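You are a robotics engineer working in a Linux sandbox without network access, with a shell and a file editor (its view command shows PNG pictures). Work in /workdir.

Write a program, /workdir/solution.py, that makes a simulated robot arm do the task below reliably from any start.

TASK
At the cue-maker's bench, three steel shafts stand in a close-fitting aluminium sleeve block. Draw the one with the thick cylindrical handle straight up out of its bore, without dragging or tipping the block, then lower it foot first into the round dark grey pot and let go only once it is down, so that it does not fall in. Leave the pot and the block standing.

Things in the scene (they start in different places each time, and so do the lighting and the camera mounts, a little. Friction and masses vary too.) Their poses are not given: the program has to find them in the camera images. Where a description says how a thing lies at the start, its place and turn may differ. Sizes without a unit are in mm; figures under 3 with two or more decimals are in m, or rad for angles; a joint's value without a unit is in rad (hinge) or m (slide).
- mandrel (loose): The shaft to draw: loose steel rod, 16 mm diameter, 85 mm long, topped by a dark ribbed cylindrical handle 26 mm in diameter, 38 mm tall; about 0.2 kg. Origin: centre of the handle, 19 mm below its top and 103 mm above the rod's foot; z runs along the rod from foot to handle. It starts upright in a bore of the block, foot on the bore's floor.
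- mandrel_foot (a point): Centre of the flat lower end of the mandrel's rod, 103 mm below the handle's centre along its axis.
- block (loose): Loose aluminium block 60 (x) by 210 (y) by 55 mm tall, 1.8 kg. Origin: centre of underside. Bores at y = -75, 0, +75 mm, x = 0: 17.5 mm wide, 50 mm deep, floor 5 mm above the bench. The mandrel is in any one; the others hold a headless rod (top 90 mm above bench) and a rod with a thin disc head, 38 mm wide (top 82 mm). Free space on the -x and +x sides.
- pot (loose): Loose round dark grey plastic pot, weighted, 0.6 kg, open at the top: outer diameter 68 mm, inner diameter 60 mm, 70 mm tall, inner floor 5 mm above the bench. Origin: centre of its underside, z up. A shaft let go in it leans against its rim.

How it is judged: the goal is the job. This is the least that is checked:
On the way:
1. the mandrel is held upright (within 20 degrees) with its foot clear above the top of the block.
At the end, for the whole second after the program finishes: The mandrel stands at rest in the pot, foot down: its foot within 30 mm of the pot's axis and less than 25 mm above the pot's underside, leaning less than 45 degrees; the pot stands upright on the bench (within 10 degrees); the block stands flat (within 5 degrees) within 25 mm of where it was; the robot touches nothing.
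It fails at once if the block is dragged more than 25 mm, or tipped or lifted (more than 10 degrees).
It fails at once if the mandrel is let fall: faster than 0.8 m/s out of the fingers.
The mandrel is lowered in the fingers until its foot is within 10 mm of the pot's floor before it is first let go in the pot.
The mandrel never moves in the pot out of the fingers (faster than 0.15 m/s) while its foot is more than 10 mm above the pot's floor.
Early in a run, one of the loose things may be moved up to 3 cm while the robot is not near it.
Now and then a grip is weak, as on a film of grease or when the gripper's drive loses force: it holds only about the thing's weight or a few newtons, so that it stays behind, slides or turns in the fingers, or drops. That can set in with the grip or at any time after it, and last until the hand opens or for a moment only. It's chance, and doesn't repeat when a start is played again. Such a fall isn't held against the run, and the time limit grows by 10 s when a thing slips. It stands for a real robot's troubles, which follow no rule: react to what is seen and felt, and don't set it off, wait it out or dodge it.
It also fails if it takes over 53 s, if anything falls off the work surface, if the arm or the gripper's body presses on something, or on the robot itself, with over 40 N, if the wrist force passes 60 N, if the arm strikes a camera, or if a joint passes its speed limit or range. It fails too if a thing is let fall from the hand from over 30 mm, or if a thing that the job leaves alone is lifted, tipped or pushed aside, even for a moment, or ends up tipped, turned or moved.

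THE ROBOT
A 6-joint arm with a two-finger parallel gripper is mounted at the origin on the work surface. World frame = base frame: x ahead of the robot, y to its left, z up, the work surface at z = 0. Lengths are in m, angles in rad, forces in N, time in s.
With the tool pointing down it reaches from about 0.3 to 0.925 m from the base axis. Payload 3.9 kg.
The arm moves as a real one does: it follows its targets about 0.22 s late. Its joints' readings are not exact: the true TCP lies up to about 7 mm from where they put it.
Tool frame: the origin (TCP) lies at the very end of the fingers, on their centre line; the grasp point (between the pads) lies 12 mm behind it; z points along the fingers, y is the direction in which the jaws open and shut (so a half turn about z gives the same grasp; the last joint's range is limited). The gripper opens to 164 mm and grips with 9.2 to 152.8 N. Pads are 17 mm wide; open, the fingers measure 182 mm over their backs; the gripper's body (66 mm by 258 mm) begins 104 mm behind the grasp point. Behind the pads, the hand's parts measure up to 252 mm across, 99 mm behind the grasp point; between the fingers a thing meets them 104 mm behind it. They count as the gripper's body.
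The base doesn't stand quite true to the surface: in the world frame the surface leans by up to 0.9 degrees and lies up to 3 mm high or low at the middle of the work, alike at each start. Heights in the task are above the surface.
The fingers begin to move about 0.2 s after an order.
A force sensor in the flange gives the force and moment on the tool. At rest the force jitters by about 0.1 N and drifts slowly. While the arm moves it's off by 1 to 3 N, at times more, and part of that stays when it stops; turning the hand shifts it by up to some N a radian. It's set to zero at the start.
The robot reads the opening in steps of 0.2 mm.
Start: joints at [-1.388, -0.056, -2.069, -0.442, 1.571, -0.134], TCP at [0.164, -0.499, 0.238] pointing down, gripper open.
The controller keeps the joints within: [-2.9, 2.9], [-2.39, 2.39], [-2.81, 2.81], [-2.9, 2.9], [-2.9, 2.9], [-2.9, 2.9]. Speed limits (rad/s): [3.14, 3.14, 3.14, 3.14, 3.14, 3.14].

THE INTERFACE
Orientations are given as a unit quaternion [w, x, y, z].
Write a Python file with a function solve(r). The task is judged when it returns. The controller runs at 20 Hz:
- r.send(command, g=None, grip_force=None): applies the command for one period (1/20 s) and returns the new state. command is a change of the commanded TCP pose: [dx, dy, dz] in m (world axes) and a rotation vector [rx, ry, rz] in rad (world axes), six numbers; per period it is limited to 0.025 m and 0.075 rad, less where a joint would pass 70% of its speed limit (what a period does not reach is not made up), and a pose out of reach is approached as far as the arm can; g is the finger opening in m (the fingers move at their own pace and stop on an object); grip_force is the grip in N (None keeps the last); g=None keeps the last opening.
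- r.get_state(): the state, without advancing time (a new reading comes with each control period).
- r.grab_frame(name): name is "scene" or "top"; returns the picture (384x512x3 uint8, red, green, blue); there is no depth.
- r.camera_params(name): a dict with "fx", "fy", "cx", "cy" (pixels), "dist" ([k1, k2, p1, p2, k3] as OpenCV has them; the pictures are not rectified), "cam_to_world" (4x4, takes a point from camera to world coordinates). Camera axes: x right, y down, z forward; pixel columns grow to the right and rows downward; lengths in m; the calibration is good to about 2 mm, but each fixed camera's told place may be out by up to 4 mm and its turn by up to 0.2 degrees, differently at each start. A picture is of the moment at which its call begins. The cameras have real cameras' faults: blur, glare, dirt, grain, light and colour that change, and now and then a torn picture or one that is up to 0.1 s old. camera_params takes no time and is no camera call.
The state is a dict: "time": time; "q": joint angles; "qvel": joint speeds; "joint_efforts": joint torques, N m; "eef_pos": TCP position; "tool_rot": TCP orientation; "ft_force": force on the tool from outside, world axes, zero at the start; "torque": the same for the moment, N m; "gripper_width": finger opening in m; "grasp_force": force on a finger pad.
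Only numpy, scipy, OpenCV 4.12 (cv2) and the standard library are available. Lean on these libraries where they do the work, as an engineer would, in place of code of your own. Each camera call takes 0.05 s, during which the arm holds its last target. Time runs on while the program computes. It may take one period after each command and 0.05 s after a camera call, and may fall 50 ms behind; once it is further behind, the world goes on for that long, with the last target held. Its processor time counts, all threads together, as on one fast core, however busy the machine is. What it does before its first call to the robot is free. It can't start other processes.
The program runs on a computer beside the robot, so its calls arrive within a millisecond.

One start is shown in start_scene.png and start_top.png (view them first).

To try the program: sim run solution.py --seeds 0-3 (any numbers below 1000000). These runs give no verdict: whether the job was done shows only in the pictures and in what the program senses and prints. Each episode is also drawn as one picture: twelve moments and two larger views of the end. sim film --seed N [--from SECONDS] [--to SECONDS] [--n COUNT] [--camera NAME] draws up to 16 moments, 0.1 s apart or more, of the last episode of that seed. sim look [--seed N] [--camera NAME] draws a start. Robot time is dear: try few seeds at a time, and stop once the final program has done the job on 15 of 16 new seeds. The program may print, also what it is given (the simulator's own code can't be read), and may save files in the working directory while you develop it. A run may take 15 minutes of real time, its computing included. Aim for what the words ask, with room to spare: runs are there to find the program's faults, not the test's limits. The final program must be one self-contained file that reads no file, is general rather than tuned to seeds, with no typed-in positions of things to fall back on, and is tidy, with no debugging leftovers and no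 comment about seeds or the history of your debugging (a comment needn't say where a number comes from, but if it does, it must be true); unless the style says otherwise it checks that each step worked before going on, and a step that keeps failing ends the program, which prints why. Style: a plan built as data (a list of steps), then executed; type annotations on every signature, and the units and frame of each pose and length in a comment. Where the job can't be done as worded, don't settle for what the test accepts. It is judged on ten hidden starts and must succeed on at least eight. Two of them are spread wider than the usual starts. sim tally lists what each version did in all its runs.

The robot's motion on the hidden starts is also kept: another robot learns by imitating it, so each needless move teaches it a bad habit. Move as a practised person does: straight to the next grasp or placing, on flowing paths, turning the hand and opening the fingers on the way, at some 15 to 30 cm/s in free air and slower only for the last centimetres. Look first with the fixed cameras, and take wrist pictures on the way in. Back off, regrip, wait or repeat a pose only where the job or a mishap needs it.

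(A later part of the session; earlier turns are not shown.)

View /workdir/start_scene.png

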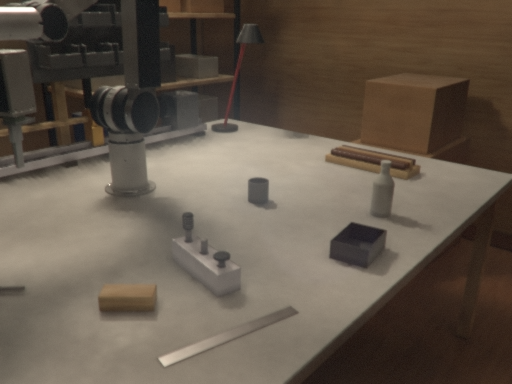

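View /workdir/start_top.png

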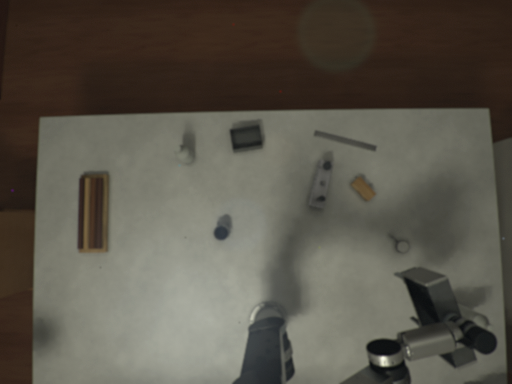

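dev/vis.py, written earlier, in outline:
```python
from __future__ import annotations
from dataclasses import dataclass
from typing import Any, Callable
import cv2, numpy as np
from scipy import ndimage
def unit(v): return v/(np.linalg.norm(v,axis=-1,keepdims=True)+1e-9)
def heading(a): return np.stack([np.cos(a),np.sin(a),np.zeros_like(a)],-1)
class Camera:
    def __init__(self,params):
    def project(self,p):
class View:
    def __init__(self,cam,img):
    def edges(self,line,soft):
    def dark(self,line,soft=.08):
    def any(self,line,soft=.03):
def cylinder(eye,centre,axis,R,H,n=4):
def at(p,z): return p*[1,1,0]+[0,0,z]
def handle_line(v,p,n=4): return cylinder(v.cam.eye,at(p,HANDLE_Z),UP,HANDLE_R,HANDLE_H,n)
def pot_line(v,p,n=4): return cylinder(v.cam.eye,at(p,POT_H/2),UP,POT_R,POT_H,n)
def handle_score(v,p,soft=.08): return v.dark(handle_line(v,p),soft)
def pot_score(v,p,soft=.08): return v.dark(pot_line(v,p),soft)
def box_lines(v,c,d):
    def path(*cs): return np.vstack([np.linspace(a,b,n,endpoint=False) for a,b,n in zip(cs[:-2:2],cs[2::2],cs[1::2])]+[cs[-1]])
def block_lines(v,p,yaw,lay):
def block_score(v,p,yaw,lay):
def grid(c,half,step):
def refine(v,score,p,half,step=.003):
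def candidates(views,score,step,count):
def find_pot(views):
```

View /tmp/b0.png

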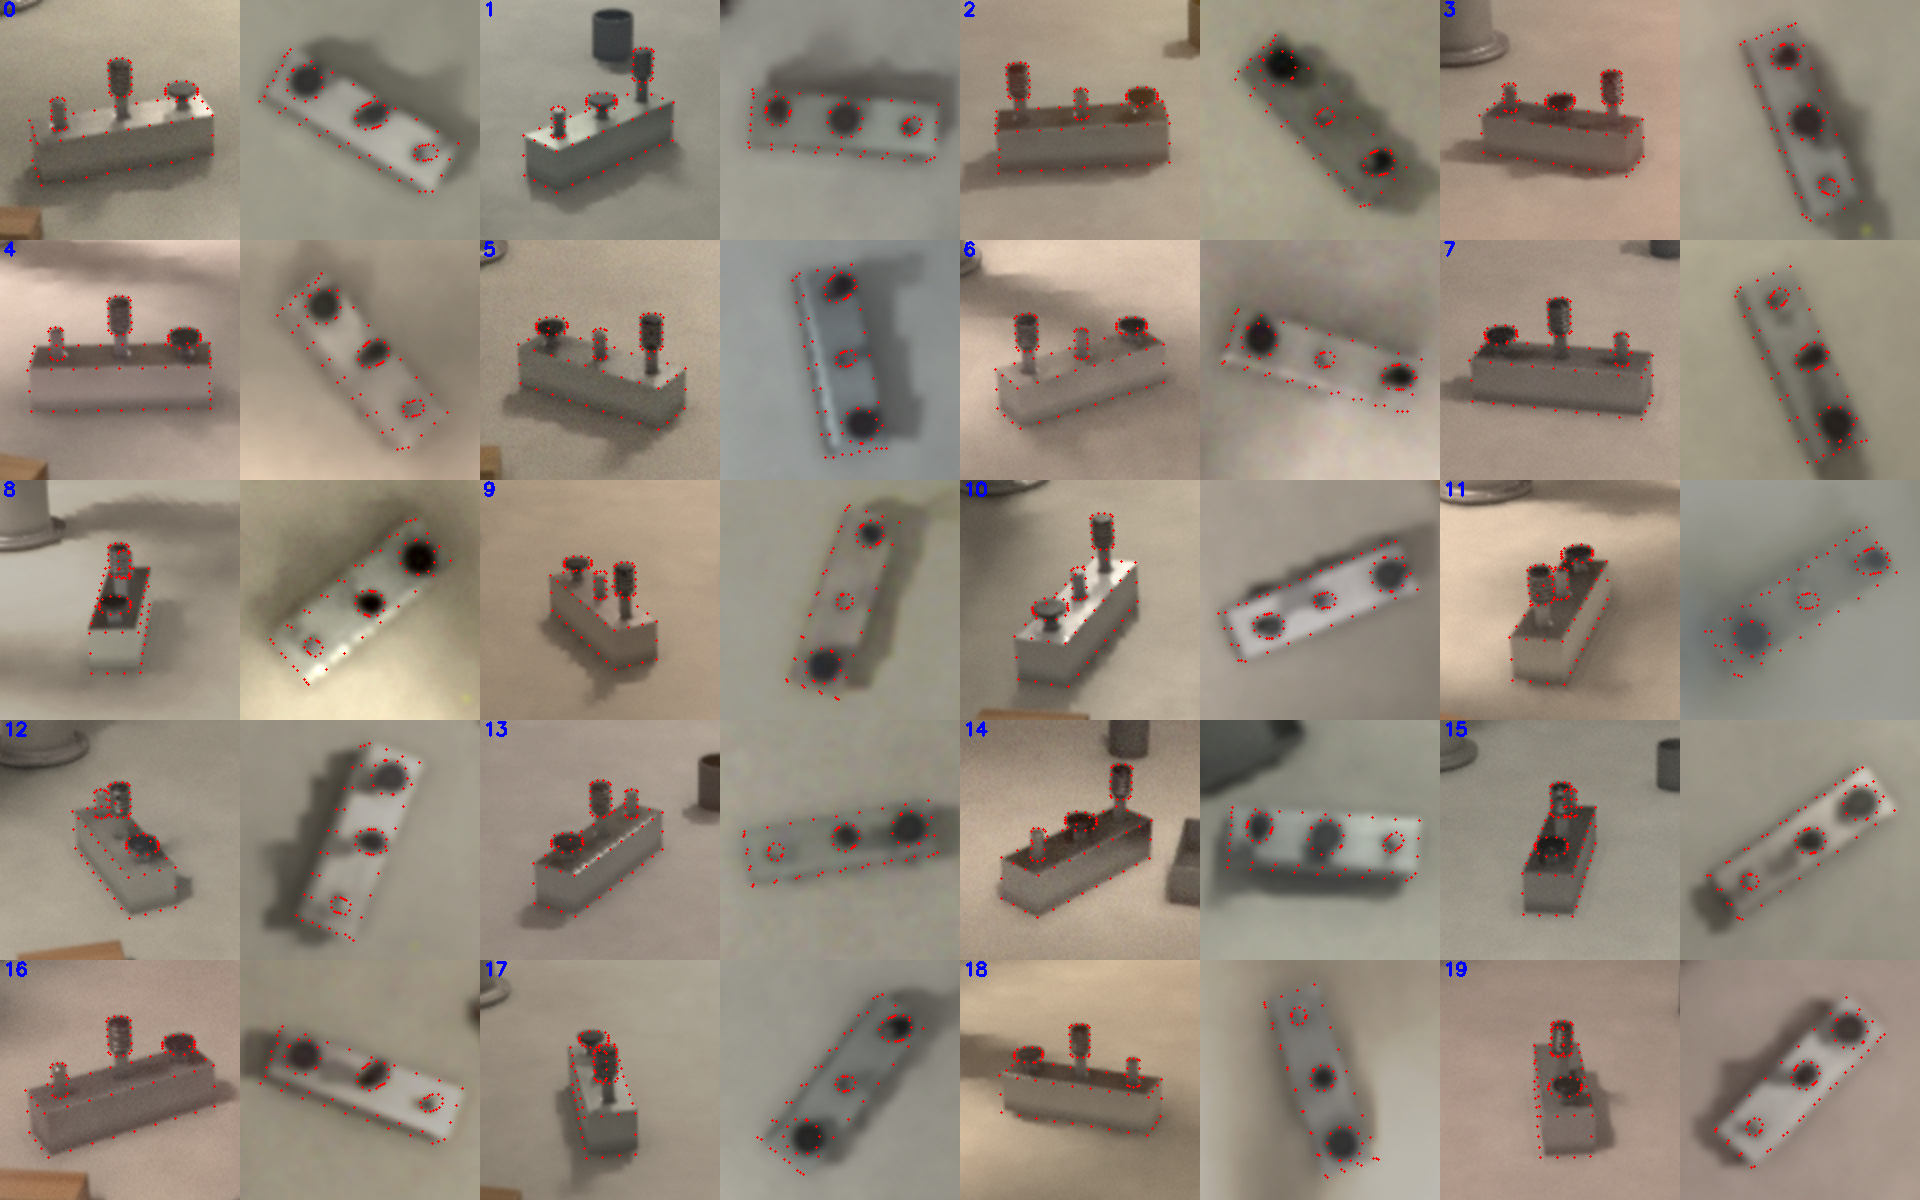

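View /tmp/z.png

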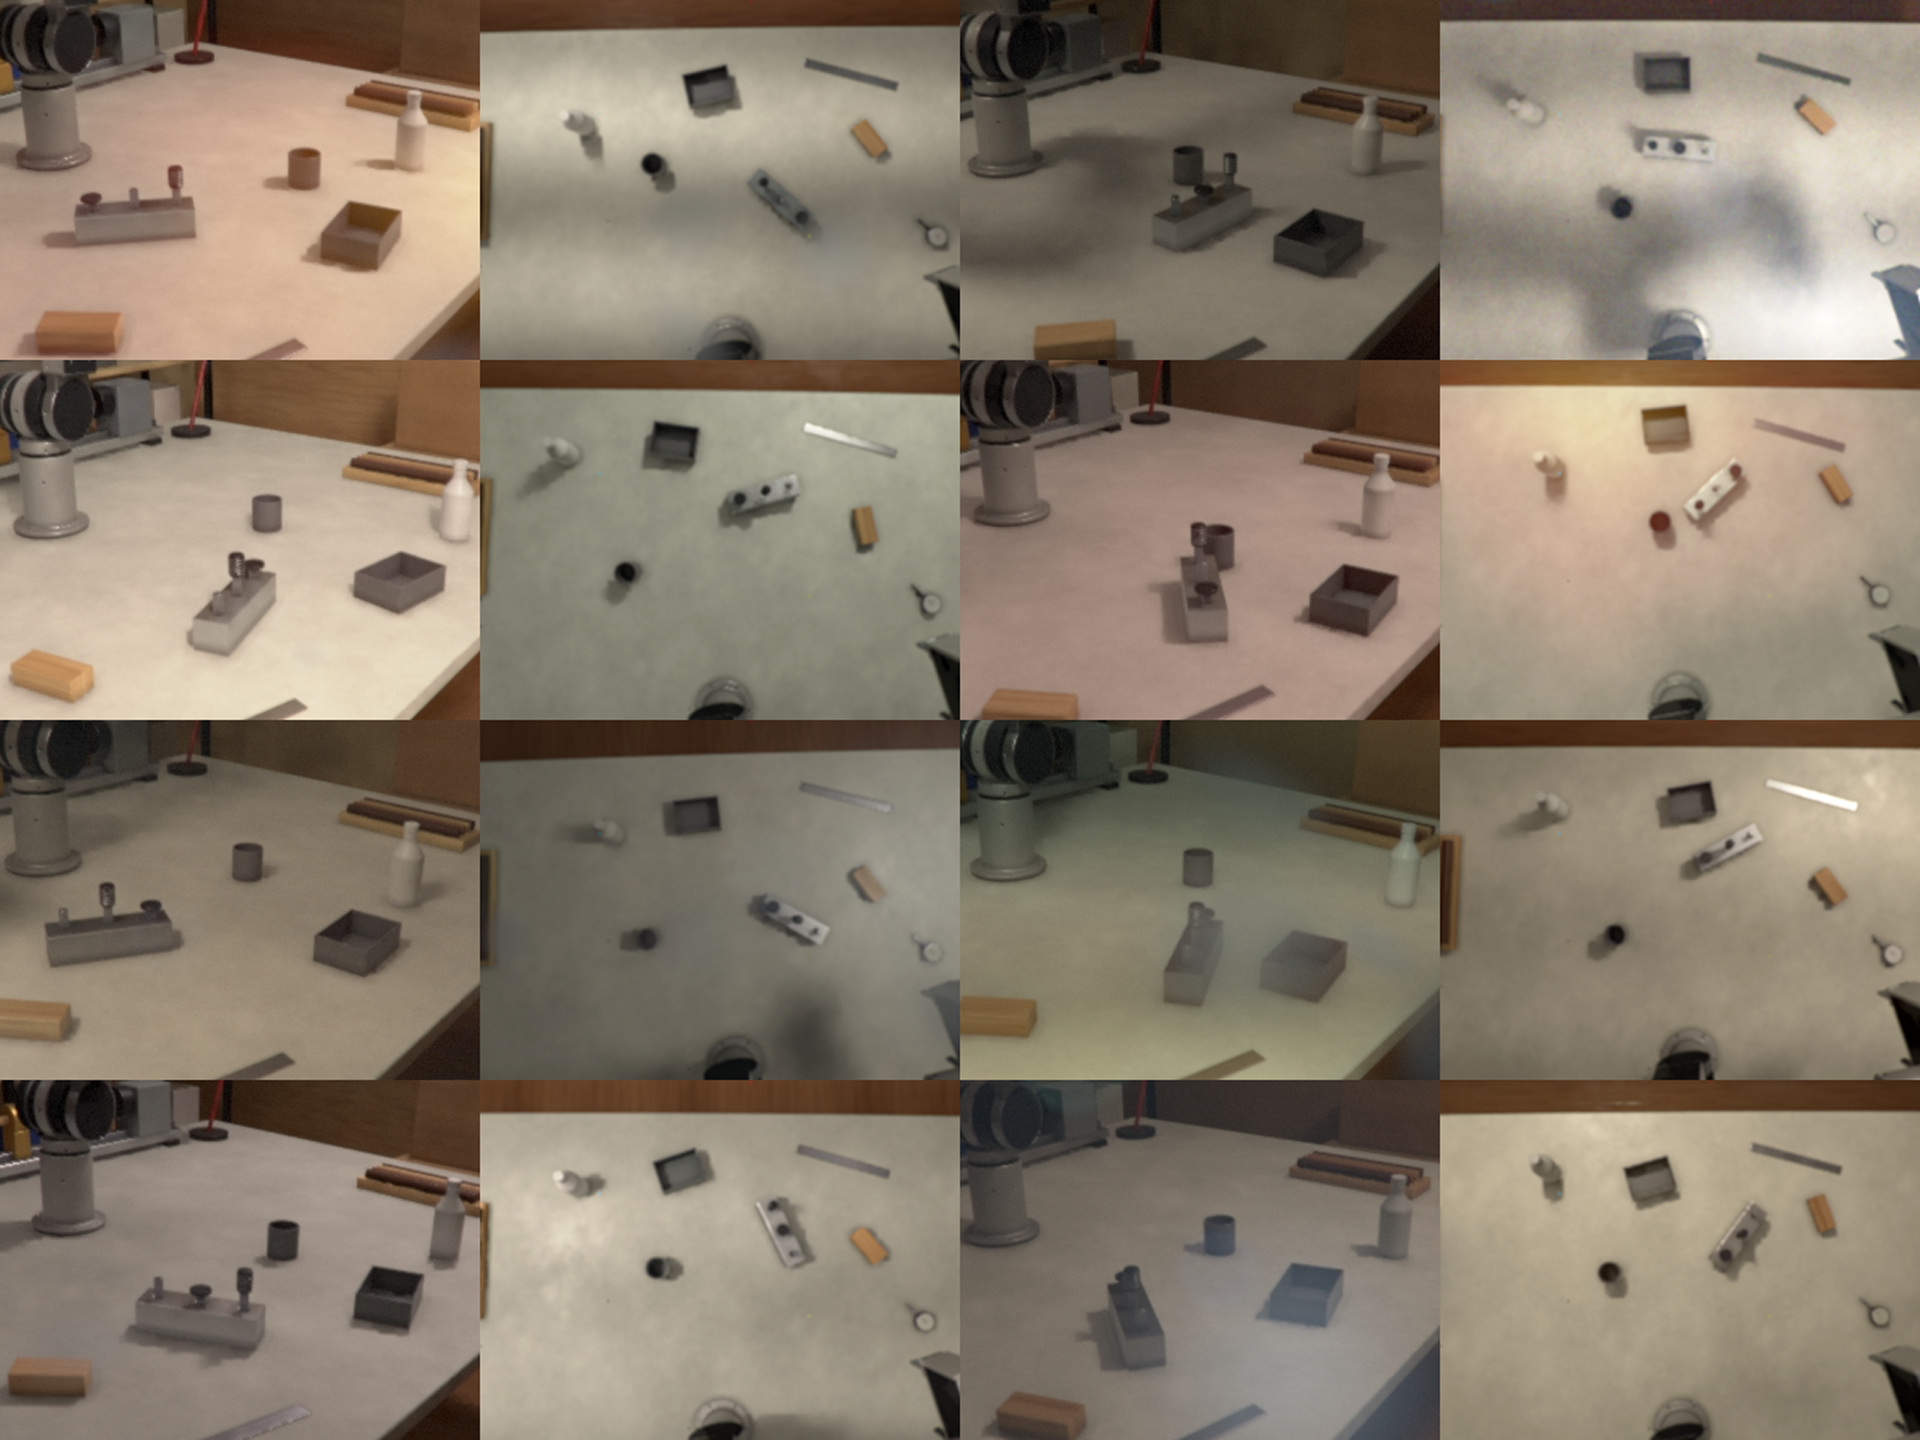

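```bash
cd /workdir; mkdir -p dev/log; cat > dev/explore_tail.py <<'E'

import pickle
from scipy.spatial.transform import Rotation as Ro
def solve(r):
    log=[];frames=[];params={c:r.camera_params(c) for c in ('scene','top')}
    cams={c:Camera(params[c]) for c in params}
    def shot(tag):
        out=[]
        for c in cams:
            s=r.get_state();f=r.grab_frame(c);frames.append((tag,c,s,f));out.append(f)
        return out
    V=[View(cams[c],f) for c,f in zip(cams,shot('start'))]
    p=find_pot(V)[0];b=find_block(V)[0];print(p,b,r.get_state()['time'])
    s=r.get_state();S={'p':s['eef_pos'].copy(),'R':Ro.from_quat(s['tool_rot'],scalar_first=True)}
    def step(P,R,g=None,f=None,tag=''):
        s=r.send(np.r_[P-S['p'],(R*S['R'].inv()).as_rotvec()],g,f);S['p']=P.copy();S['R']=R;log.append((tag,P.copy(),g,s));return s
    def move(P,R,T,g=None,tag='',stop=None):
        P0,R0=S['p'].copy(),S['R'];w=(R*R0.inv()).as_rotvec();n=int(T*20)
        for i in range(1,n+1):
            u=i/n;u=u*u*(3-2*u);s=step(P0+(P-P0)*u,Ro.from_rotvec(w*u)*R0,g,None,tag)
    def hold(n,g=None,f=None,tag='hold'):
        for i in range(n): s=step(S['p'],S['R'],g,f,tag)
        return s
    def fuse(ps):
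        d=unit(at(cams['scene'].eye-ps[1],0));l=np.cross(UP,d);return ps[1]+l*((ps[0]-ps[1])@l)*.6,d,l
    h,d,l=fuse(b[1]);pot=fuse(p[1])[0]
    y=l*np.sign(l@S['R'].as_matrix()[:,1]);R=Ro.from_matrix(np.c_[np.cross(y,-UP),y,-UP])
    move(at(h,.19),R,2.4,.06,'approach');hold(8);shot('hover1')
    move(at(h,.14),R,.6,None,'down');hold(8);shot('hover2')
    move(at(h,.096),R,.6,None,'down');hold(8);shot('around')
    for w in np.arange(.06,.015,-.0015):
        s=step(S['p'],R,w,10,'close')
    hold(8,0,10,'closed');shot('closed');hold(6,0,40,'squeeze')
    move(at(h,.2),R,1.2,None,'lift');hold(8);shot('lifted')
    move(at(pot,.2),R,1.8,None,'carry');hold(8);shot('over')
    move(at(pot,.115),R,.8,None,'lower');s=hold(6);f0=s['ft_force'][2]
    for i in range(40):
        s=step(S['p']-[0,0,.001],R,None,None,'touch')
        if s['ft_force'][2]-f0>2.5: break
    hold(8);shot('down');hold(14,.07,None,'open');shot('open')
    move(at(pot,.2),R,.8,None,'leave');hold(8);shot('end')
    pickle.dump((log,frames,params,h,pot,p,b),open(f'/workdir/dev/log/ex_{int(frames[0][3].sum())}.pkl','wb'));print(int(frames[0][3].sum()))
E
cat dev/vis.py dev/explore_tail.py > dev/explore.py; sim run dev/explore.py --seeds 0
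```

```text
seed 0: ran (17.53 s, 0.13 s of it while the program computed)
  peaks (forces smoothed over 0.04 s; joint_speed as a share of its limit): {'wrist_N': 26.77, 'joint_speed': 0.27}
  printed:
    (np.float64(0.77849480509758), [array([0.5625, 0.379 , 0.    ]), array([0.5805, 0.356 , 0.    ])], [0.9396715760231018, 0.6173180341720581]) (np.float64(0.7433540910482406), [array([ 0.55 , -0.232,  0.   ]), array([ 0.559 , -0.2335,  0.    ])], np.float64(1.0471975511965976), array([ 1, -1,  0]), [0.8894572257995605, 0.8868715167045593], array([0.67259294, 0.6899922 ], dtype=float32)) 0.2333
    56480974
seed 0 drawn, picture: /workdir/pics/film_5_0.png
1 run
```

View /workdir/pics/film_5_0.png

```bash
cd /workdir; cat > dev/t2.py <<'E'
import sys,pickle;sys.path.insert(0,'dev')
from vis import *
np.set_printoptions(precision=3,suppress=True,linewidth=200)
log,frames,params,h,pot,p,b=pickle.load(open('dev/log/ex_56480974.pkl','rb'))
print(h,pot)
for i,(tag,P,g,s) in enumerate(log):
    if tag in('close','closed','squeeze','touch','open') or i%3==0: print(tag,'%.2f'%s['time'],(P*1000).round(1),((s['eef_pos']-P)*1000).round(1),s['ft_force'].round(2),s['torque'],g and round(g,4),round(s['gripper_width'],4),round(s['grasp_force'],1))
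cams={c:Camera(params[c]) for c in params};T={'scene':[],'top':[]}
for tag,c,s,f in frames[2:]:
    v=View(cams[c],f);u=v.cam.project(s['eef_pos'][None])[0];R=60
    im=cv2.resize(cv2.getRectSubPix(v.img,(2*R+1,2*R+1),(float(u[0]),float(u[1]))),None,fx=4,fy=4,interpolation=cv2.INTER_CUBIC);cv2.circle(im,(242,242),2,(255,0,0),-1);T[c].append(im)
cv2.imwrite('/tmp/z.png',np.vstack([np.hstack(T['scene'][:4]),np.hstack(T['scene'][4:8]),np.hstack([T['top'][i] for i in (0,2,5,6)])])[...,::-1])
E
python3 dev/t2.py
```

View /tmp/z.png

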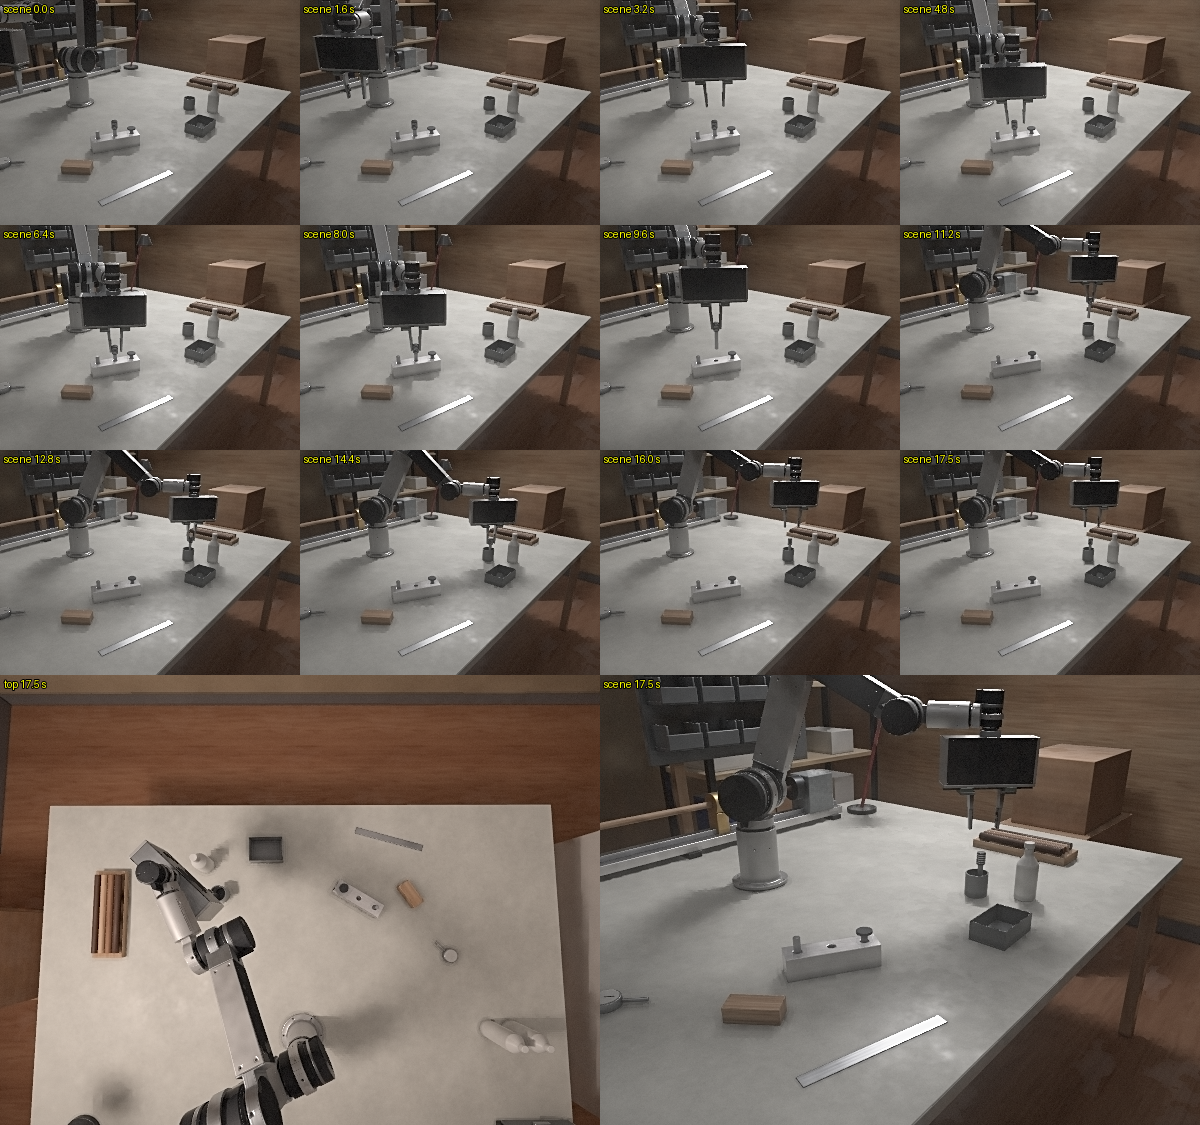

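```text
[ 0.557 -0.236  0.   ] [0.578 0.355 0.   ]
approach 0.28 [ 164.  -498.1  238. ] [-0.5 -0.3  0.1] [ 0.07 -0.23  0.06] [-0.002 -0.013  0.006] 0.06 0.164 0.0
approach 0.43 [ 171.2 -493.3  237.1] [-7.2 -5.   1.2] [-0.62 -0.63  0.2 ] [-0.063  0.061  0.007] 0.06 0.164 0.0
approach 0.58 [ 186.1 -483.3  235.3] [-16.9 -11.7   2.6] [-1.73 -0.33 -0.55] [-0.05   0.09   0.005] 0.06 0.1479 0.0
approach 0.73 [ 207.6 -469.   232.7] [-26.2 -18.    3.7] [-1.5  -0.65 -0.24] [-0.042  0.092 -0.007] 0.06 0.1259 0.0
approach 0.88 [ 234.4 -451.1  229.4] [-34.2 -23.7   4.7] [-1.75 -0.78 -0.22] [-0.045  0.088 -0.006] 0.06 0.1034 0.0
approach 1.03 [ 265.5 -430.4  225.6] [-40.8 -28.4   5.5] [-1.15  0.1   0.59] [-0.034  0.077 -0.003] 0.06 0.0812 0.0
approach 1.18 [ 299.6 -407.6  221.4] [-45.9 -32.1   6.2] [-1.18 -0.51 -0.05] [-0.025  0.083  0.003] 0.06 0.0622 0.0
approach 1.33 [ 335.7 -383.5  217. ] [-49.3 -34.7   7.3] [-2.44  0.04 -0.1 ] [-0.017  0.077 -0.003] 0.06 0.0602 0.0
approach 1.48 [ 372.5 -358.9  212.5] [-51.2 -36.1   7.6] [-1.62 -0.01  0.43] [-0.034  0.065 -0.002] 0.06 0.06 0.0
approach 1.63 [ 408.9 -334.6  208.1] [-52.1 -35.5   6.6] [-1.94 -0.05  0.46] [0.001 0.07  0.001] 0.06 0.06 0.0
approach 1.78 [ 443.8 -311.3  203.8] [-50.8 -34.6   6.4] [-3.53  0.44 -0.28] [-0.01   0.065  0.015] 0.06 0.06 0.0
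approach 1.93 [ 476.  -289.7  199.9] [-47.9 -32.5   6.1] [-1.65  0.24  0.25] [0.004 0.063 0.01 ] 0.06 0.06 0.0
approach 2.08 [ 504.4 -270.8  196.4] [-43.3 -29.2   5.6] [-2.76 -0.07 -0.06] [0.01 0.06 0.02] 0.06 0.06 0.0
approach 2.23 [ 527.8 -255.2  193.6] [-37.1 -24.8   4.8] [-2.91  0.56  0.  ] [0.019 0.062 0.017] 0.06 0.06 0.0
approach 2.38 [ 545.  -243.7  191.5] [-29.1 -19.1   3.8] [-3.21 -0.02 -0.67] [0.027 0.054 0.017] 0.06 0.06 0.0
approach 2.53 [ 554.9 -237.1  190.2] [-19.2 -12.7   2.7] [-4.03  0.09  0.24] [0.03  0.045 0.017] 0.06 0.06 0.0
hold 2.68 [ 556.9 -235.7  190. ] [-8.1 -5.6  1.4] [-2.93  0.16 -0.51] [0.035 0.036 0.018] None 0.06 0.0
hold 2.83 [ 556.9 -235.7  190. ] [-2.4 -1.9  0.7] [-3.13  0.07 -0.06] [0.006 0.079 0.015] None 0.06 0.0
hold 2.98 [ 556.9 -235.7  190. ] [-0.7 -0.9  0.5] [-3.38 -0.18  0.01] [-0.014  0.103  0.009] None 0.06 0.0
down 3.23 [ 556.9 -235.7  186.3] [-0.  -0.5  4.1] [-3.56 -0.34 -0.55] [-0.009  0.126  0.023] None 0.06 0.0
down 3.38 [ 556.9 -235.7  171.2] [ 1.1 -1.1 17.3] [-3.39 -0.36  1.08] [-0.019  0.098  0.012] None 0.06 0.0
down 3.53 [ 556.9 -235.7  153. ] [ 0.7 -0.8 23.8] [-3.08  0.25  0.11] [0.004 0.117 0.029] None 0.06 0.0
down 3.68 [ 556.9 -235.7  141. ] [ 0.4 -0.6 19.6] [-3.33 -0.02  0.05] [-0.008  0.113  0.015] None 0.06 0.0
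hold 3.83 [ 556.9 -235.7  140. ] [ 0.1 -0.5  7.6] [-3.25 -0.4  -0.51] [-0.011  0.111  0.018] None 0.06 0.0
hold 3.98 [ 556.9 -235.7  140. ] [ 0.1 -0.5  2.5] [-3.55 -0.04  0.02] [-0.002  0.116  0.019] None 0.06 0.0
hold 4.13 [ 556.9 -235.7  140. ] [ 0.2 -0.5  1.2] [-3.31 -0.33  0.4 ] [-0.001  0.112  0.018] None 0.06 0.0
down 4.38 [ 556.9 -235.7  133.1] [ 0.2 -0.5  7.2] [-3.51 -0.06  0.52] [-0.01   0.12   0.013] None 0.06 0.0
down 4.53 [ 556.9 -235.7  118. ] [ 0.3 -0.6 17.4] [-3.31  0.21  0.76] [-0.009  0.108  0.023] None 0.06 0.0
down 4.68 [ 556.9 -235.7  102.9] [ 0.2 -0.5 20.6] [-3.75 -0.8   0.87] [-0.012  0.106  0.013] None 0.06 0.0
down 4.83 [ 556.9 -235.7   96. ] [ 0.  -0.4 13.5] [-3.28 -0.24 -0.47] [-0.023  0.096  0.014] None 0.06 0.0
hold 4.98 [ 556.9 -235.7   96. ] [-0.1 -0.3  4.4] [-3.23 -0.06 -0.56] [-0.016  0.126  0.021] None 0.06 0.0
hold 5.13 [ 556.9 -235.7   96. ] [ 0.1 -0.5  1.6] [-3.72 -0.32 -0.07] [-0.012  0.114  0.015] None 0.06 0.0
close 5.38 [ 556.9 -235.7   96. ] [ 0.1 -0.4  0.7] [-3.31 -0.11  0.4 ] [-0.015  0.116  0.017] 0.06 0.06 0.0
close 5.43 [ 556.9 -235.7   96. ] [ 0.1 -0.4  0.7] [-3.5  -0.07  0.15] [-0.019  0.113  0.018] 0.0585 0.06 0.0
close 5.48 [ 556.9 -235.7   96. ] [ 0.1 -0.4  0.6] [-3.43 -0.17  0.3 ] [-0.018  0.113  0.011] 0.057 0.06 0.0
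close 5.53 [ 556.9 -235.7   96. ] [ 0.1 -0.4  0.6] [-3.46 -0.3   0.07] [-0.02   0.115  0.015] 0.0555 0.06 0.0
close 5.58 [ 556.9 -235.7   96. ] [ 0.1 -0.4  0.5] [-3.44 -0.29  0.27] [-0.014  0.111  0.015] 0.054 0.06 0.0
close 5.63 [ 556.9 -235.7   96. ] [ 0.1 -0.4  0.5] [-3.53 -0.25  0.37] [-0.008  0.108  0.014] 0.0525 0.059 0.0
close 5.68 [ 556.9 -235.7   96. ] [ 0.1 -0.4  0.5] [-3.31 -0.26  0.43] [-0.02   0.107  0.016] 0.051 0.0577 0.0
close 5.73 [ 556.9 -235.7   96. ] [ 0.1 -0.4  0.5] [-3.4  -0.26  0.63] [-0.018  0.106  0.014] 0.0495 0.0563 0.0
close 5.78 [ 556.9 -235.7   96. ] [ 0.1 -0.4  0.5] [-3.46 -0.33  0.26] [-0.017  0.114  0.013] 0.048 0.0549 0.0
close 5.83 [ 556.9 -235.7   96. ] [ 0.1 -0.4  0.4] [-3.41 -0.24  0.14] [-0.022  0.098  0.017] 0.0465 0.0532 0.0
close 5.88 [ 556.9 -235.7   96. ] [ 0.1 -0.4  0.4] [-3.45 -0.27  0.32] [-0.019  0.112  0.02 ] 0.045 0.0518 0.0
close 5.93 [ 556.9 -235.7   96. ] [ 0.1 -0.4  0.4] [-3.39  0.01  0.11] [-0.016  0.111  0.017] 0.0435 0.0504 0.0
close 5.98 [ 556.9 -235.7   96. ] [ 0.1 -0.4  0.4] [-3.68 -0.24  0.28] [-0.014  0.114  0.012] 0.042 0.0488 0.0
close 6.03 [ 556.9 -235.7   96. ] [ 0.1 -0.4  0.4] [-3.36 -0.23  0.25] [-0.013  0.103  0.019] 0.0405 0.0473 0.0
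close 6.08 [ 556.9 -235.7   96. ] [ 0.1 -0.4  0.4] [-3.38 -0.18  0.17] [-0.023  0.113  0.018] 0.039 0.0459 0.0
close 6.13 [ 556.9 -235.7   96. ] [ 0.1 -0.4  0.5] [-3.51 -0.27  0.31] [-0.012  0.107  0.022] 0.0375 0.0443 0.0
close 6.18 [ 556.9 -235.7   96. ] [ 0.1 -0.4  0.5] [-3.51 -0.26  0.3 ] [-0.013  0.118  0.013] 0.036 0.0428 0.0
close 6.23 [ 556.9 -235.7   96. ] [ 0.1 -0.4  0.5] [-3.51 -0.22  0.38] [-0.01   0.113  0.014] 0.0345 0.0414 0.0
close 6.28 [ 556.9 -235.7   96. ] [ 0.1 -0.4  0.4] [-3.73 -0.19  0.08] [-0.012  0.11   0.005] 0.033 0.0398 0.0
close 6.33 [ 556.9 -235.7   96. ] [ 0.1 -0.4  0.4] [-3.24 -0.17  0.21] [0.005 0.102 0.013] 0.0315 0.0384 0.0
close 6.38 [ 556.9 -235.7   96. ] [ 0.1 -0.4  0.4] [-3.75 -0.51  0.28] [-0.092  0.177  0.017] 0.03 0.0369 0.1
close 6.43 [ 556.9 -235.7   96. ] [ 0.1 -0.4  0.5] [-4.02 -0.74  0.7 ] [-0.139  0.233  0.01 ] 0.0285 0.0353 0.3
close 6.48 [ 556.9 -235.7   96. ] [ 0.  -0.6  0.5] [-4.68 -1.19  1.93] [-0.32   0.412  0.011] 0.027 0.0339 0.7
close 6.53 [ 556.9 -235.7   96. ] [-0.  -0.7  0.5] [-5.34 -2.31  2.6 ] [-0.548  0.636  0.008] 0.0255 0.0324 1.3
close 6.58 [ 556.9 -235.7   96. ] [-0.3 -1.1  0.5] [-7.1  -3.38  3.64] [-0.94   1.116 -0.005] 0.024 0.0308 2.4
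close 6.63 [ 556.9 -235.7   96. ] [-0.4 -1.4  0.5] [-7.92 -3.99  3.95] [-1.136  1.298 -0.009] 0.0225 0.0294 2.9
close 6.68 [ 556.9 -235.7   96. ] [-0.4 -1.4  0.5] [-6.18 -3.04  3.23] [-0.859  0.939 -0.002] 0.021 0.0279 2.2
close 6.73 [ 556.9 -235.7   96. ] [-0.4 -1.4  0.5] [-6.69 -3.57  3.79] [-1.007  1.062  0.004] 0.0195 0.0263 2.5
close 6.78 [ 556.9 -235.7   96. ] [-0.4 -1.4  0.5] [-6.73 -3.08  3.89] [-0.952  1.025  0.012] 0.018 0.0259 10.0
close 6.83 [ 556.9 -235.7   96. ] [-0.4 -1.4  0.6] [-7.02 -3.22  3.95] [-1.026  1.089  0.005] 0.0165 0.0259 10.0
closed 6.88 [ 556.9 -235.7   96. ] [-0.3 -1.4  0.6] [-7.23 -3.83  3.9 ] [-1.185  1.211  0.005] 0 0.0259 10.1
closed 6.93 [ 556.9 -235.7   96. ] [-0.4 -1.3  0.5] [-7.25 -3.99  4.1 ] [-1.223  1.25   0.011] 0 0.0259 10.1
closed 6.98 [ 556.9 -235.7   96. ] [-0.3 -1.3  0.5] [-7.35 -3.97  4.07] [-1.223  1.244  0.006] 0 0.0259 10.1
closed 7.03 [ 556.9 -235.7   96. ] [-0.3 -1.3  0.6] [-7.17 -4.27  3.97] [-1.221  1.245  0.005] 0 0.0259 10.1
closed 7.08 [ 556.9 -235.7   96. ] [-0.3 -1.3  0.6] [-7.03 -4.07  3.82] [-1.218  1.241 -0.004] 0 0.0259 10.1
closed 7.13 [ 556.9 -235.7   96. ] [-0.4 -1.3  0.5] [-7.4  -4.06  3.83] [-1.222  1.25   0.001] 0 0.0259 10.1
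closed 7.18 [ 556.9 -235.7   96. ] [-0.3 -1.4  0.6] [-7.48 -3.91  4.  ] [-1.23   1.244  0.002] 0 0.0259 10.1
closed 7.23 [ 556.9 -235.7   96. ] [-0.3 -1.3  0.5] [-7.21 -4.    4.04] [-1.227  1.242  0.005] 0 0.0259 10.1
squeeze 7.38 [ 556.9 -235.7   96. ] [-0.3 -1.3  0.5] [-6.6  -3.72  3.83] [-1.151  1.164  0.017] 0 0.0253 39.9
squeeze 7.43 [ 556.9 -235.7   96. ] [-0.3 -1.3  0.5] [-6.76 -3.63  3.85] [-1.199  1.19   0.002] 0 0.0253 39.9
squeeze 7.48 [ 556.9 -235.7   96. ] [-0.3 -1.3  0.5] [-6.76 -3.79  3.79] [-1.275  1.242  0.007] 0 0.0253 39.9
squeeze 7.53 [ 556.9 -235.7   96. ] [-0.3 -1.3  0.5] [-6.98 -3.89  3.82] [-1.293  1.253  0.007] 0 0.0253 39.9
squeeze 7.58 [ 556.9 -235.7   96. ] [-0.3 -1.3  0.5] [-6.82 -3.94  3.93] [-1.296  1.26  -0.003] 0 0.0253 39.9
squeeze 7.63 [ 556.9 -235.7   96. ] [-0.3 -1.3  0.6] [-6.92 -4.01  4.01] [-1.297  1.253  0.006] 0 0.0253 39.9
lift 7.73 [ 556.9 -235.7   98. ] [-0.3 -1.2 -1.5] [-6.86 -3.86  4.  ] [-1.294  1.259  0.002] None 0.0253 39.9
lift 7.88 [ 556.9 -235.7  107.7] [ -1.2  -0.6 -10.9] [-4.43 -4.9  -3.42] [-1.515  0.41   0.001] None 0.0253 39.8
lift 8.03 [ 556.9 -235.7  123. ] [ -0.9   0.1 -19.2] [-4.41 -3.3  -3.62] [-0.989  0.418  0.012] None 0.0253 39.8
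lift 8.18 [ 556.9 -235.7  141.5] [ -0.3  -0.1 -24.2] [-4.86 -1.9  -3.15] [-0.688  0.598  0.011] None 0.0253 39.8
lift 8.33 [ 556.9 -235.7  160.9] [  0.1  -0.1 -26.7] [-4.44 -2.45 -2.49] [-0.501  0.557  0.017] None 0.0253 39.8
lift 8.48 [ 556.9 -235.7  178.6] [  0.5   0.3 -25.8] [-3.21 -0.13 -1.86] [0.016 0.077 0.016] None 0.0253 39.7
lift 8.63 [ 556.9 -235.7  192.3] [  0.7   0.3 -21.4] [-3.24 -0.82 -2.68] [-0.021  0.112  0.019] None 0.0253 39.7
lift 8.78 [ 556.9 -235.7  199.5] [  0.7   0.3 -13.6] [-2.61  0.03 -1.82] [-0.018  0.119  0.023] None 0.0253 39.7
hold 8.93 [ 556.9 -235.7  200. ] [ 0.5  0.1 -4.6] [-4.02 -0.15 -1.56] [-0.009  0.116  0.015] None 0.0253 39.7
hold 9.08 [ 556.9 -235.7  200. ] [ 0.2 -0.1 -1.1] [-3.92 -0.36 -2.01] [-0.012  0.132  0.015] None 0.0253 39.7
hold 9.23 [ 556.9 -235.7  200. ] [ 0.  -0.1 -0.2] [-3.58 -0.2  -2.3 ] [-0.011  0.115  0.019] None 0.0253 39.7
carry 9.48 [ 557.3 -224.1  200. ] [ -0.3 -11.7   0.5] [-3.56 -1.06 -2.68] [-0.117  0.149  0.013] None 0.0253 39.7
carry 9.63 [ 558.5 -192.   200. ] [ -0.9 -35.5   1. ] [-2.94 -2.43 -2.  ] [-0.239  0.131  0.011] None 0.0253 39.7
carry 9.78 [ 560.2 -143.5  200. ] [ -1.6 -58.9   0.7] [-3.51 -2.18 -2.13] [-0.244  0.128  0.019] None 0.0253 39.7
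carry 9.93 [562.4 -82.6 200. ] [ -1.6 -78.5   0.8] [-4.21 -1.4  -2.64] [-0.203  0.118  0.018] None 0.0253 39.7
carry 10.08 [564.9 -13.6 200. ] [ -1.3 -92.8   0.8] [-3.09 -0.8  -1.98] [-0.152  0.109  0.016] None 0.0253 39.7
carry 10.23 [567.6  59.5 200. ] [  -0.9 -101.5    0.9] [-4.58 -0.1  -1.78] [-0.098  0.096  0.011] None 0.0253 39.7
carry 10.38 [570.2 132.6 200. ] [  -1.2 -104.4    0.7] [-3.76 -0.68 -2.79] [-0.05   0.143  0.009] None 0.0253 39.7
carry 10.53 [572.7 201.6 200. ] [  -0.8 -101.7    1.1] [-2.74 -0.57 -1.48] [-0.     0.099  0.018] None 0.0253 39.7
carry 10.68 [574.9 262.5 200. ] [ -0.7 -92.9   1.2] [-2.55 -0.02 -0.64] [0.055 0.09  0.012] None 0.0253 39.7
carry 10.83 [576.7 311.  200. ] [ -0.7 -78.1   1.3] [-3.66  0.18 -2.42] [0.116 0.099 0.011] None 0.0253 39.7
carry 10.98 [577.8 343.1 200. ] [ -0.8 -57.    1.2] [-3.01  0.77 -2.05] [0.159 0.09  0.012] None 0.0253 39.7
carry 11.13 [578.2 354.7 200. ] [ -0.8 -30.    1.1] [-3.58  1.07 -1.79] [0.213 0.101 0.015] None 0.0253 39.7
hold 11.28 [578.2 354.7 200. ] [-0.5 -9.6  0.8] [-3.7  1.  -2.1] [0.168 0.101 0.016] None 0.0253 39.7
hold 11.43 [578.2 354.7 200. ] [-0.2 -3.1  0.6] [-3.26  0.24 -2.3 ] [0.031 0.082 0.014] None 0.0253 39.7
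lower 11.68 [578.2 354.7 199. ] [ 0.1 -0.9  1.5] [-3.23 -0.21 -1.76] [-0.016  0.091  0.011] None 0.0253 39.7
lower 11.83 [578.2 354.7 186.7] [ 0.5 -0.5 13. ] [-3.37 -0.36 -1.13] [-0.014  0.086  0.018] None 0.0253 39.7
lower 11.98 [578.2 354.7 165.4] [ 0.8 -0.2 25.9] [-3.07 -0.31 -0.54] [-0.019  0.1    0.015] None 0.0253 39.7
lower 12.13 [578.2 354.7 141.9] [ 0.5 -0.2 31.5] [-3.33 -0.2  -1.66] [-0.019  0.087  0.019] None 0.0253 39.7
lower 12.28 [578.2 354.7 122.8] [ 0.4 -0.3 28.9] [-3.34  0.07 -2.03] [-0.015  0.089  0.017] None 0.0253 39.7
lower 12.43 [578.2 354.7 115. ] [ 0.2 -0.4 17.1] [-3.5   0.29 -2.45] [-0.001  0.073  0.012] None 0.0253 39.7
hold 12.58 [578.2 354.7 115. ] [-0.  -0.5  5.5] [-3.18  0.18 -2.67] [-0.004  0.077  0.016] None 0.0253 39.7
hold 12.73 [578.2 354.7 115. ] [ 0.2 -0.4  2. ] [-3.53 -0.02 -1.91] [-0.009  0.089  0.017] None 0.0253 39.7
touch 12.78 [578.2 354.7 114. ] [ 0.2 -0.4  2.6] [-3.35  0.12 -1.63] [-0.015  0.083  0.016] None 0.0253 39.7
touch 12.83 [578.2 354.7 113. ] [ 0.3 -0.4  3.2] [-3.21  0.03 -1.37] [-0.012  0.088  0.015] None 0.0253 39.7
touch 12.88 [578.2 354.7 112. ] [ 0.3 -0.3  3.8] [-3.28  0.08 -1.3 ] [-0.006  0.078  0.014] None 0.0253 39.7
touch 12.93 [578.2 354.7 111. ] [ 0.3 -0.4  4.2] [-3.37 -0.04 -1.49] [-0.013  0.086  0.011] None 0.0253 39.7
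touch 12.98 [578.2 354.7 110. ] [ 0.2 -0.4  4.5] [-3.29 -0.24 -1.31] [-0.023  0.089  0.01 ] None 0.0253 39.7
touch 13.03 [578.2 354.7 109. ] [ 0.2 -0.4  4.6] [-3.16 -0.19 -1.42] [-0.023  0.073  0.019] None 0.0253 39.7
touch 13.08 [578.2 354.7 108. ] [ 0.2 -0.4  4.7] [-2.94 -0.   -1.27] [-0.009  0.069  0.015] None 0.0253 39.7
touch 13.13 [578.2 354.7 107. ] [ 0.1 -0.4  4.7] [-3.39 -0.03 -1.24] [-0.015  0.093  0.014] None 0.0253 39.7
touch 13.18 [578.2 354.7 106. ] [ 0.1 -0.4  4.7] [-3.34  0.12 -1.52] [-0.015  0.074  0.013] None 0.0253 39.7
touch 13.23 [578.2 354.7 105. ] [ 0.1 -0.4  4.7] [-3.24 -0.05 -1.76] [-0.016  0.087  0.018] None 0.0253 39.7
touch 13.28 [578.2 354.7 104. ] [ 0.1 -0.4  4.7] [-3.54 -0.47 -1.8 ] [-0.018  0.091  0.01 ] None 0.0253 39.7
touch 13.33 [578.2 354.7 103. ] [ 0.1 -0.4  4.7] [-3.65 -0.17 -1.73] [-0.028  0.095  0.018] None 0.0253 39.7
touch 13.38 [578.2 354.7 102. ] [ 0.  -0.4  4.7] [-3.38 -0.09 -1.85] [-0.015  0.09   0.021] None 0.0253 39.7
touch 13.43 [578.2 354.7 101. ] [ 0.  -0.4  4.7] [-3.91  0.18 -1.4 ] [-0.012  0.096  0.025] None 0.0253 39.7
touch 13.48 [578.2 354.7 100. ] [ 0.1 -0.4  4.7] [-3.9   0.27 -1.67] [-0.008  0.102  0.021] None 0.0253 39.7
touch 13.53 [578.2 354.7  99. ] [ 0.1 -0.4  4.7] [-3.52  0.4  -1.84] [0.003 0.09  0.017] None 0.0253 39.7
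touch 13.58 [578.2 354.7  98. ] [ 0.  -0.4  4.7] [-3.41  0.01 -1.57] [-0.023  0.091  0.018] None 0.0253 39.7
touch 13.63 [578.2 354.7  97. ] [ 0.2 -0.3  4.9] [-5.44 -1.41  7.55] [-0.409  0.619  0.015] None 0.0253 39.8
hold 13.78 [578.2 354.7  97. ] [2.1 0.3 4.8] [-7.9  -3.38 20.14] [-1.227  1.716  0.02 ] None 0.0255 40.1
hold 13.93 [578.2 354.7  97. ] [2.8 0.6 4.7] [-8.98 -4.01 24.46] [-1.49   2.034  0.025] None 0.0255 40.3
open 14.18 [578.2 354.7  97. ] [3.1 0.6 4.7] [-9.43 -4.57 25.84] [-1.624  2.197  0.004] 0.07 0.0255 40.3
open 14.23 [578.2 354.7  97. ] [3.1 0.6 4.7] [-9.55 -4.67 26.02] [-1.647  2.205  0.019] 0.07 0.0255 40.3
open 14.28 [578.2 354.7  97. ] [3.1 0.6 4.7] [-9.71 -4.51 25.86] [-1.645  2.209  0.016] 0.07 0.0255 40.3
open 14.33 [578.2 354.7  97. ] [3.1 0.6 4.7] [-9.53 -4.56 25.88] [-1.64   2.213  0.013] 0.07 0.0255 40.3
open 14.38 [578.2 354.7  97. ] [2.4 0.3 3.5] [-3.23 -0.67  0.39] [-0.047  0.086  0.016] 0.07 0.0288 0.0
open 14.43 [578.2 354.7  97. ] [ 1.2 -0.3  1.8] [-3.72 -0.56 -1.3 ] [-0.054  0.148  0.02 ] 0.07 0.0347 0.0
open 14.48 [578.2 354.7  97. ] [ 0.7 -0.5  1. ] [-3.58 -0.15 -0.16] [-0.035  0.13   0.011] 0.07 0.0416 0.0
open 14.53 [578.2 354.7  97. ] [ 0.5 -0.5  0.8] [-3.06 -0.12  0.39] [-0.024  0.102  0.02 ] 0.07 0.049 0.0
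open 14.58 [578.2 354.7  97. ] [ 0.5 -0.4  0.7] [-3.2   0.02 -0.03] [-0.022  0.103  0.016] 0.07 0.0563 0.0
open 14.63 [578.2 354.7  97. ] [ 0.4 -0.4  0.6] [-3.36 -0.46  0.14] [-0.03   0.097  0.01 ] 0.07 0.0636 0.0
open 14.68 [578.2 354.7  97. ] [ 0.3 -0.4  0.5] [-3.35 -0.02  0.05] [-0.023  0.092  0.014] 0.07 0.0677 0.0
open 14.73 [578.2 354.7  97. ] [ 0.2 -0.4  0.5] [-3.17 -0.16  0.19] [-0.026  0.102  0.014] 0.07 0.0692 0.0
open 14.78 [578.2 354.7  97. ] [ 0.2 -0.4  0.5] [-3.35 -0.1   0.18] [-0.03   0.081  0.013] 0.07 0.0698 0.0
open 14.83 [578.2 354.7  97. ] [ 0.2 -0.4  0.5] [-3.49 -0.23  0.1 ] [-0.024  0.086  0.015] 0.07 0.07 0.0
leave 15.03 [578.2 354.7 101.4] [ 0.  -0.4 -4.1] [-3.11 -0.29  0.36] [-0.024  0.082  0.017] None 0.07 0.0
leave 15.18 [578.2 354.7 120.9] [ -1.4  -1.1 -21.8] [-3.72  0.11 -1.83] [-0.042  0.131  0.018] None 0.07 0.0
leave 15.33 [578.2 354.7 148.5] [ -0.6  -0.7 -34.3] [-3.67  0.22 -1.58] [-0.008  0.092  0.012] None 0.07 0.0
leave 15.48 [578.2 354.7 176.1] [ -0.1  -0.5 -38.4] [-3.87 -0.09 -0.13] [-0.021  0.11   0.01 ] None 0.07 0.0
leave 15.63 [578.2 354.7 195.6] [  0.2  -0.3 -31.6] [-2.87 -0.21  0.01] [-0.014  0.091  0.01 ] None 0.07 0.0
hold 15.78 [578.2 354.7 200. ] [  0.4  -0.2 -14.5] [-2.94  0.24  0.72] [-0.023  0.097  0.02 ] None 0.07 0.0
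hold 15.93 [578.2 354.7 200. ] [ 0.1 -0.3 -4.1] [-3.12  0.3   0.29] [-0.013  0.104  0.023] None 0.07 0.0
hold 16.08 [578.2 354.7 200. ] [-0.1 -0.4 -1.1] [-3.21 -0.19 -0.28] [-0.017  0.099  0.021] None 0.07 0.0
```

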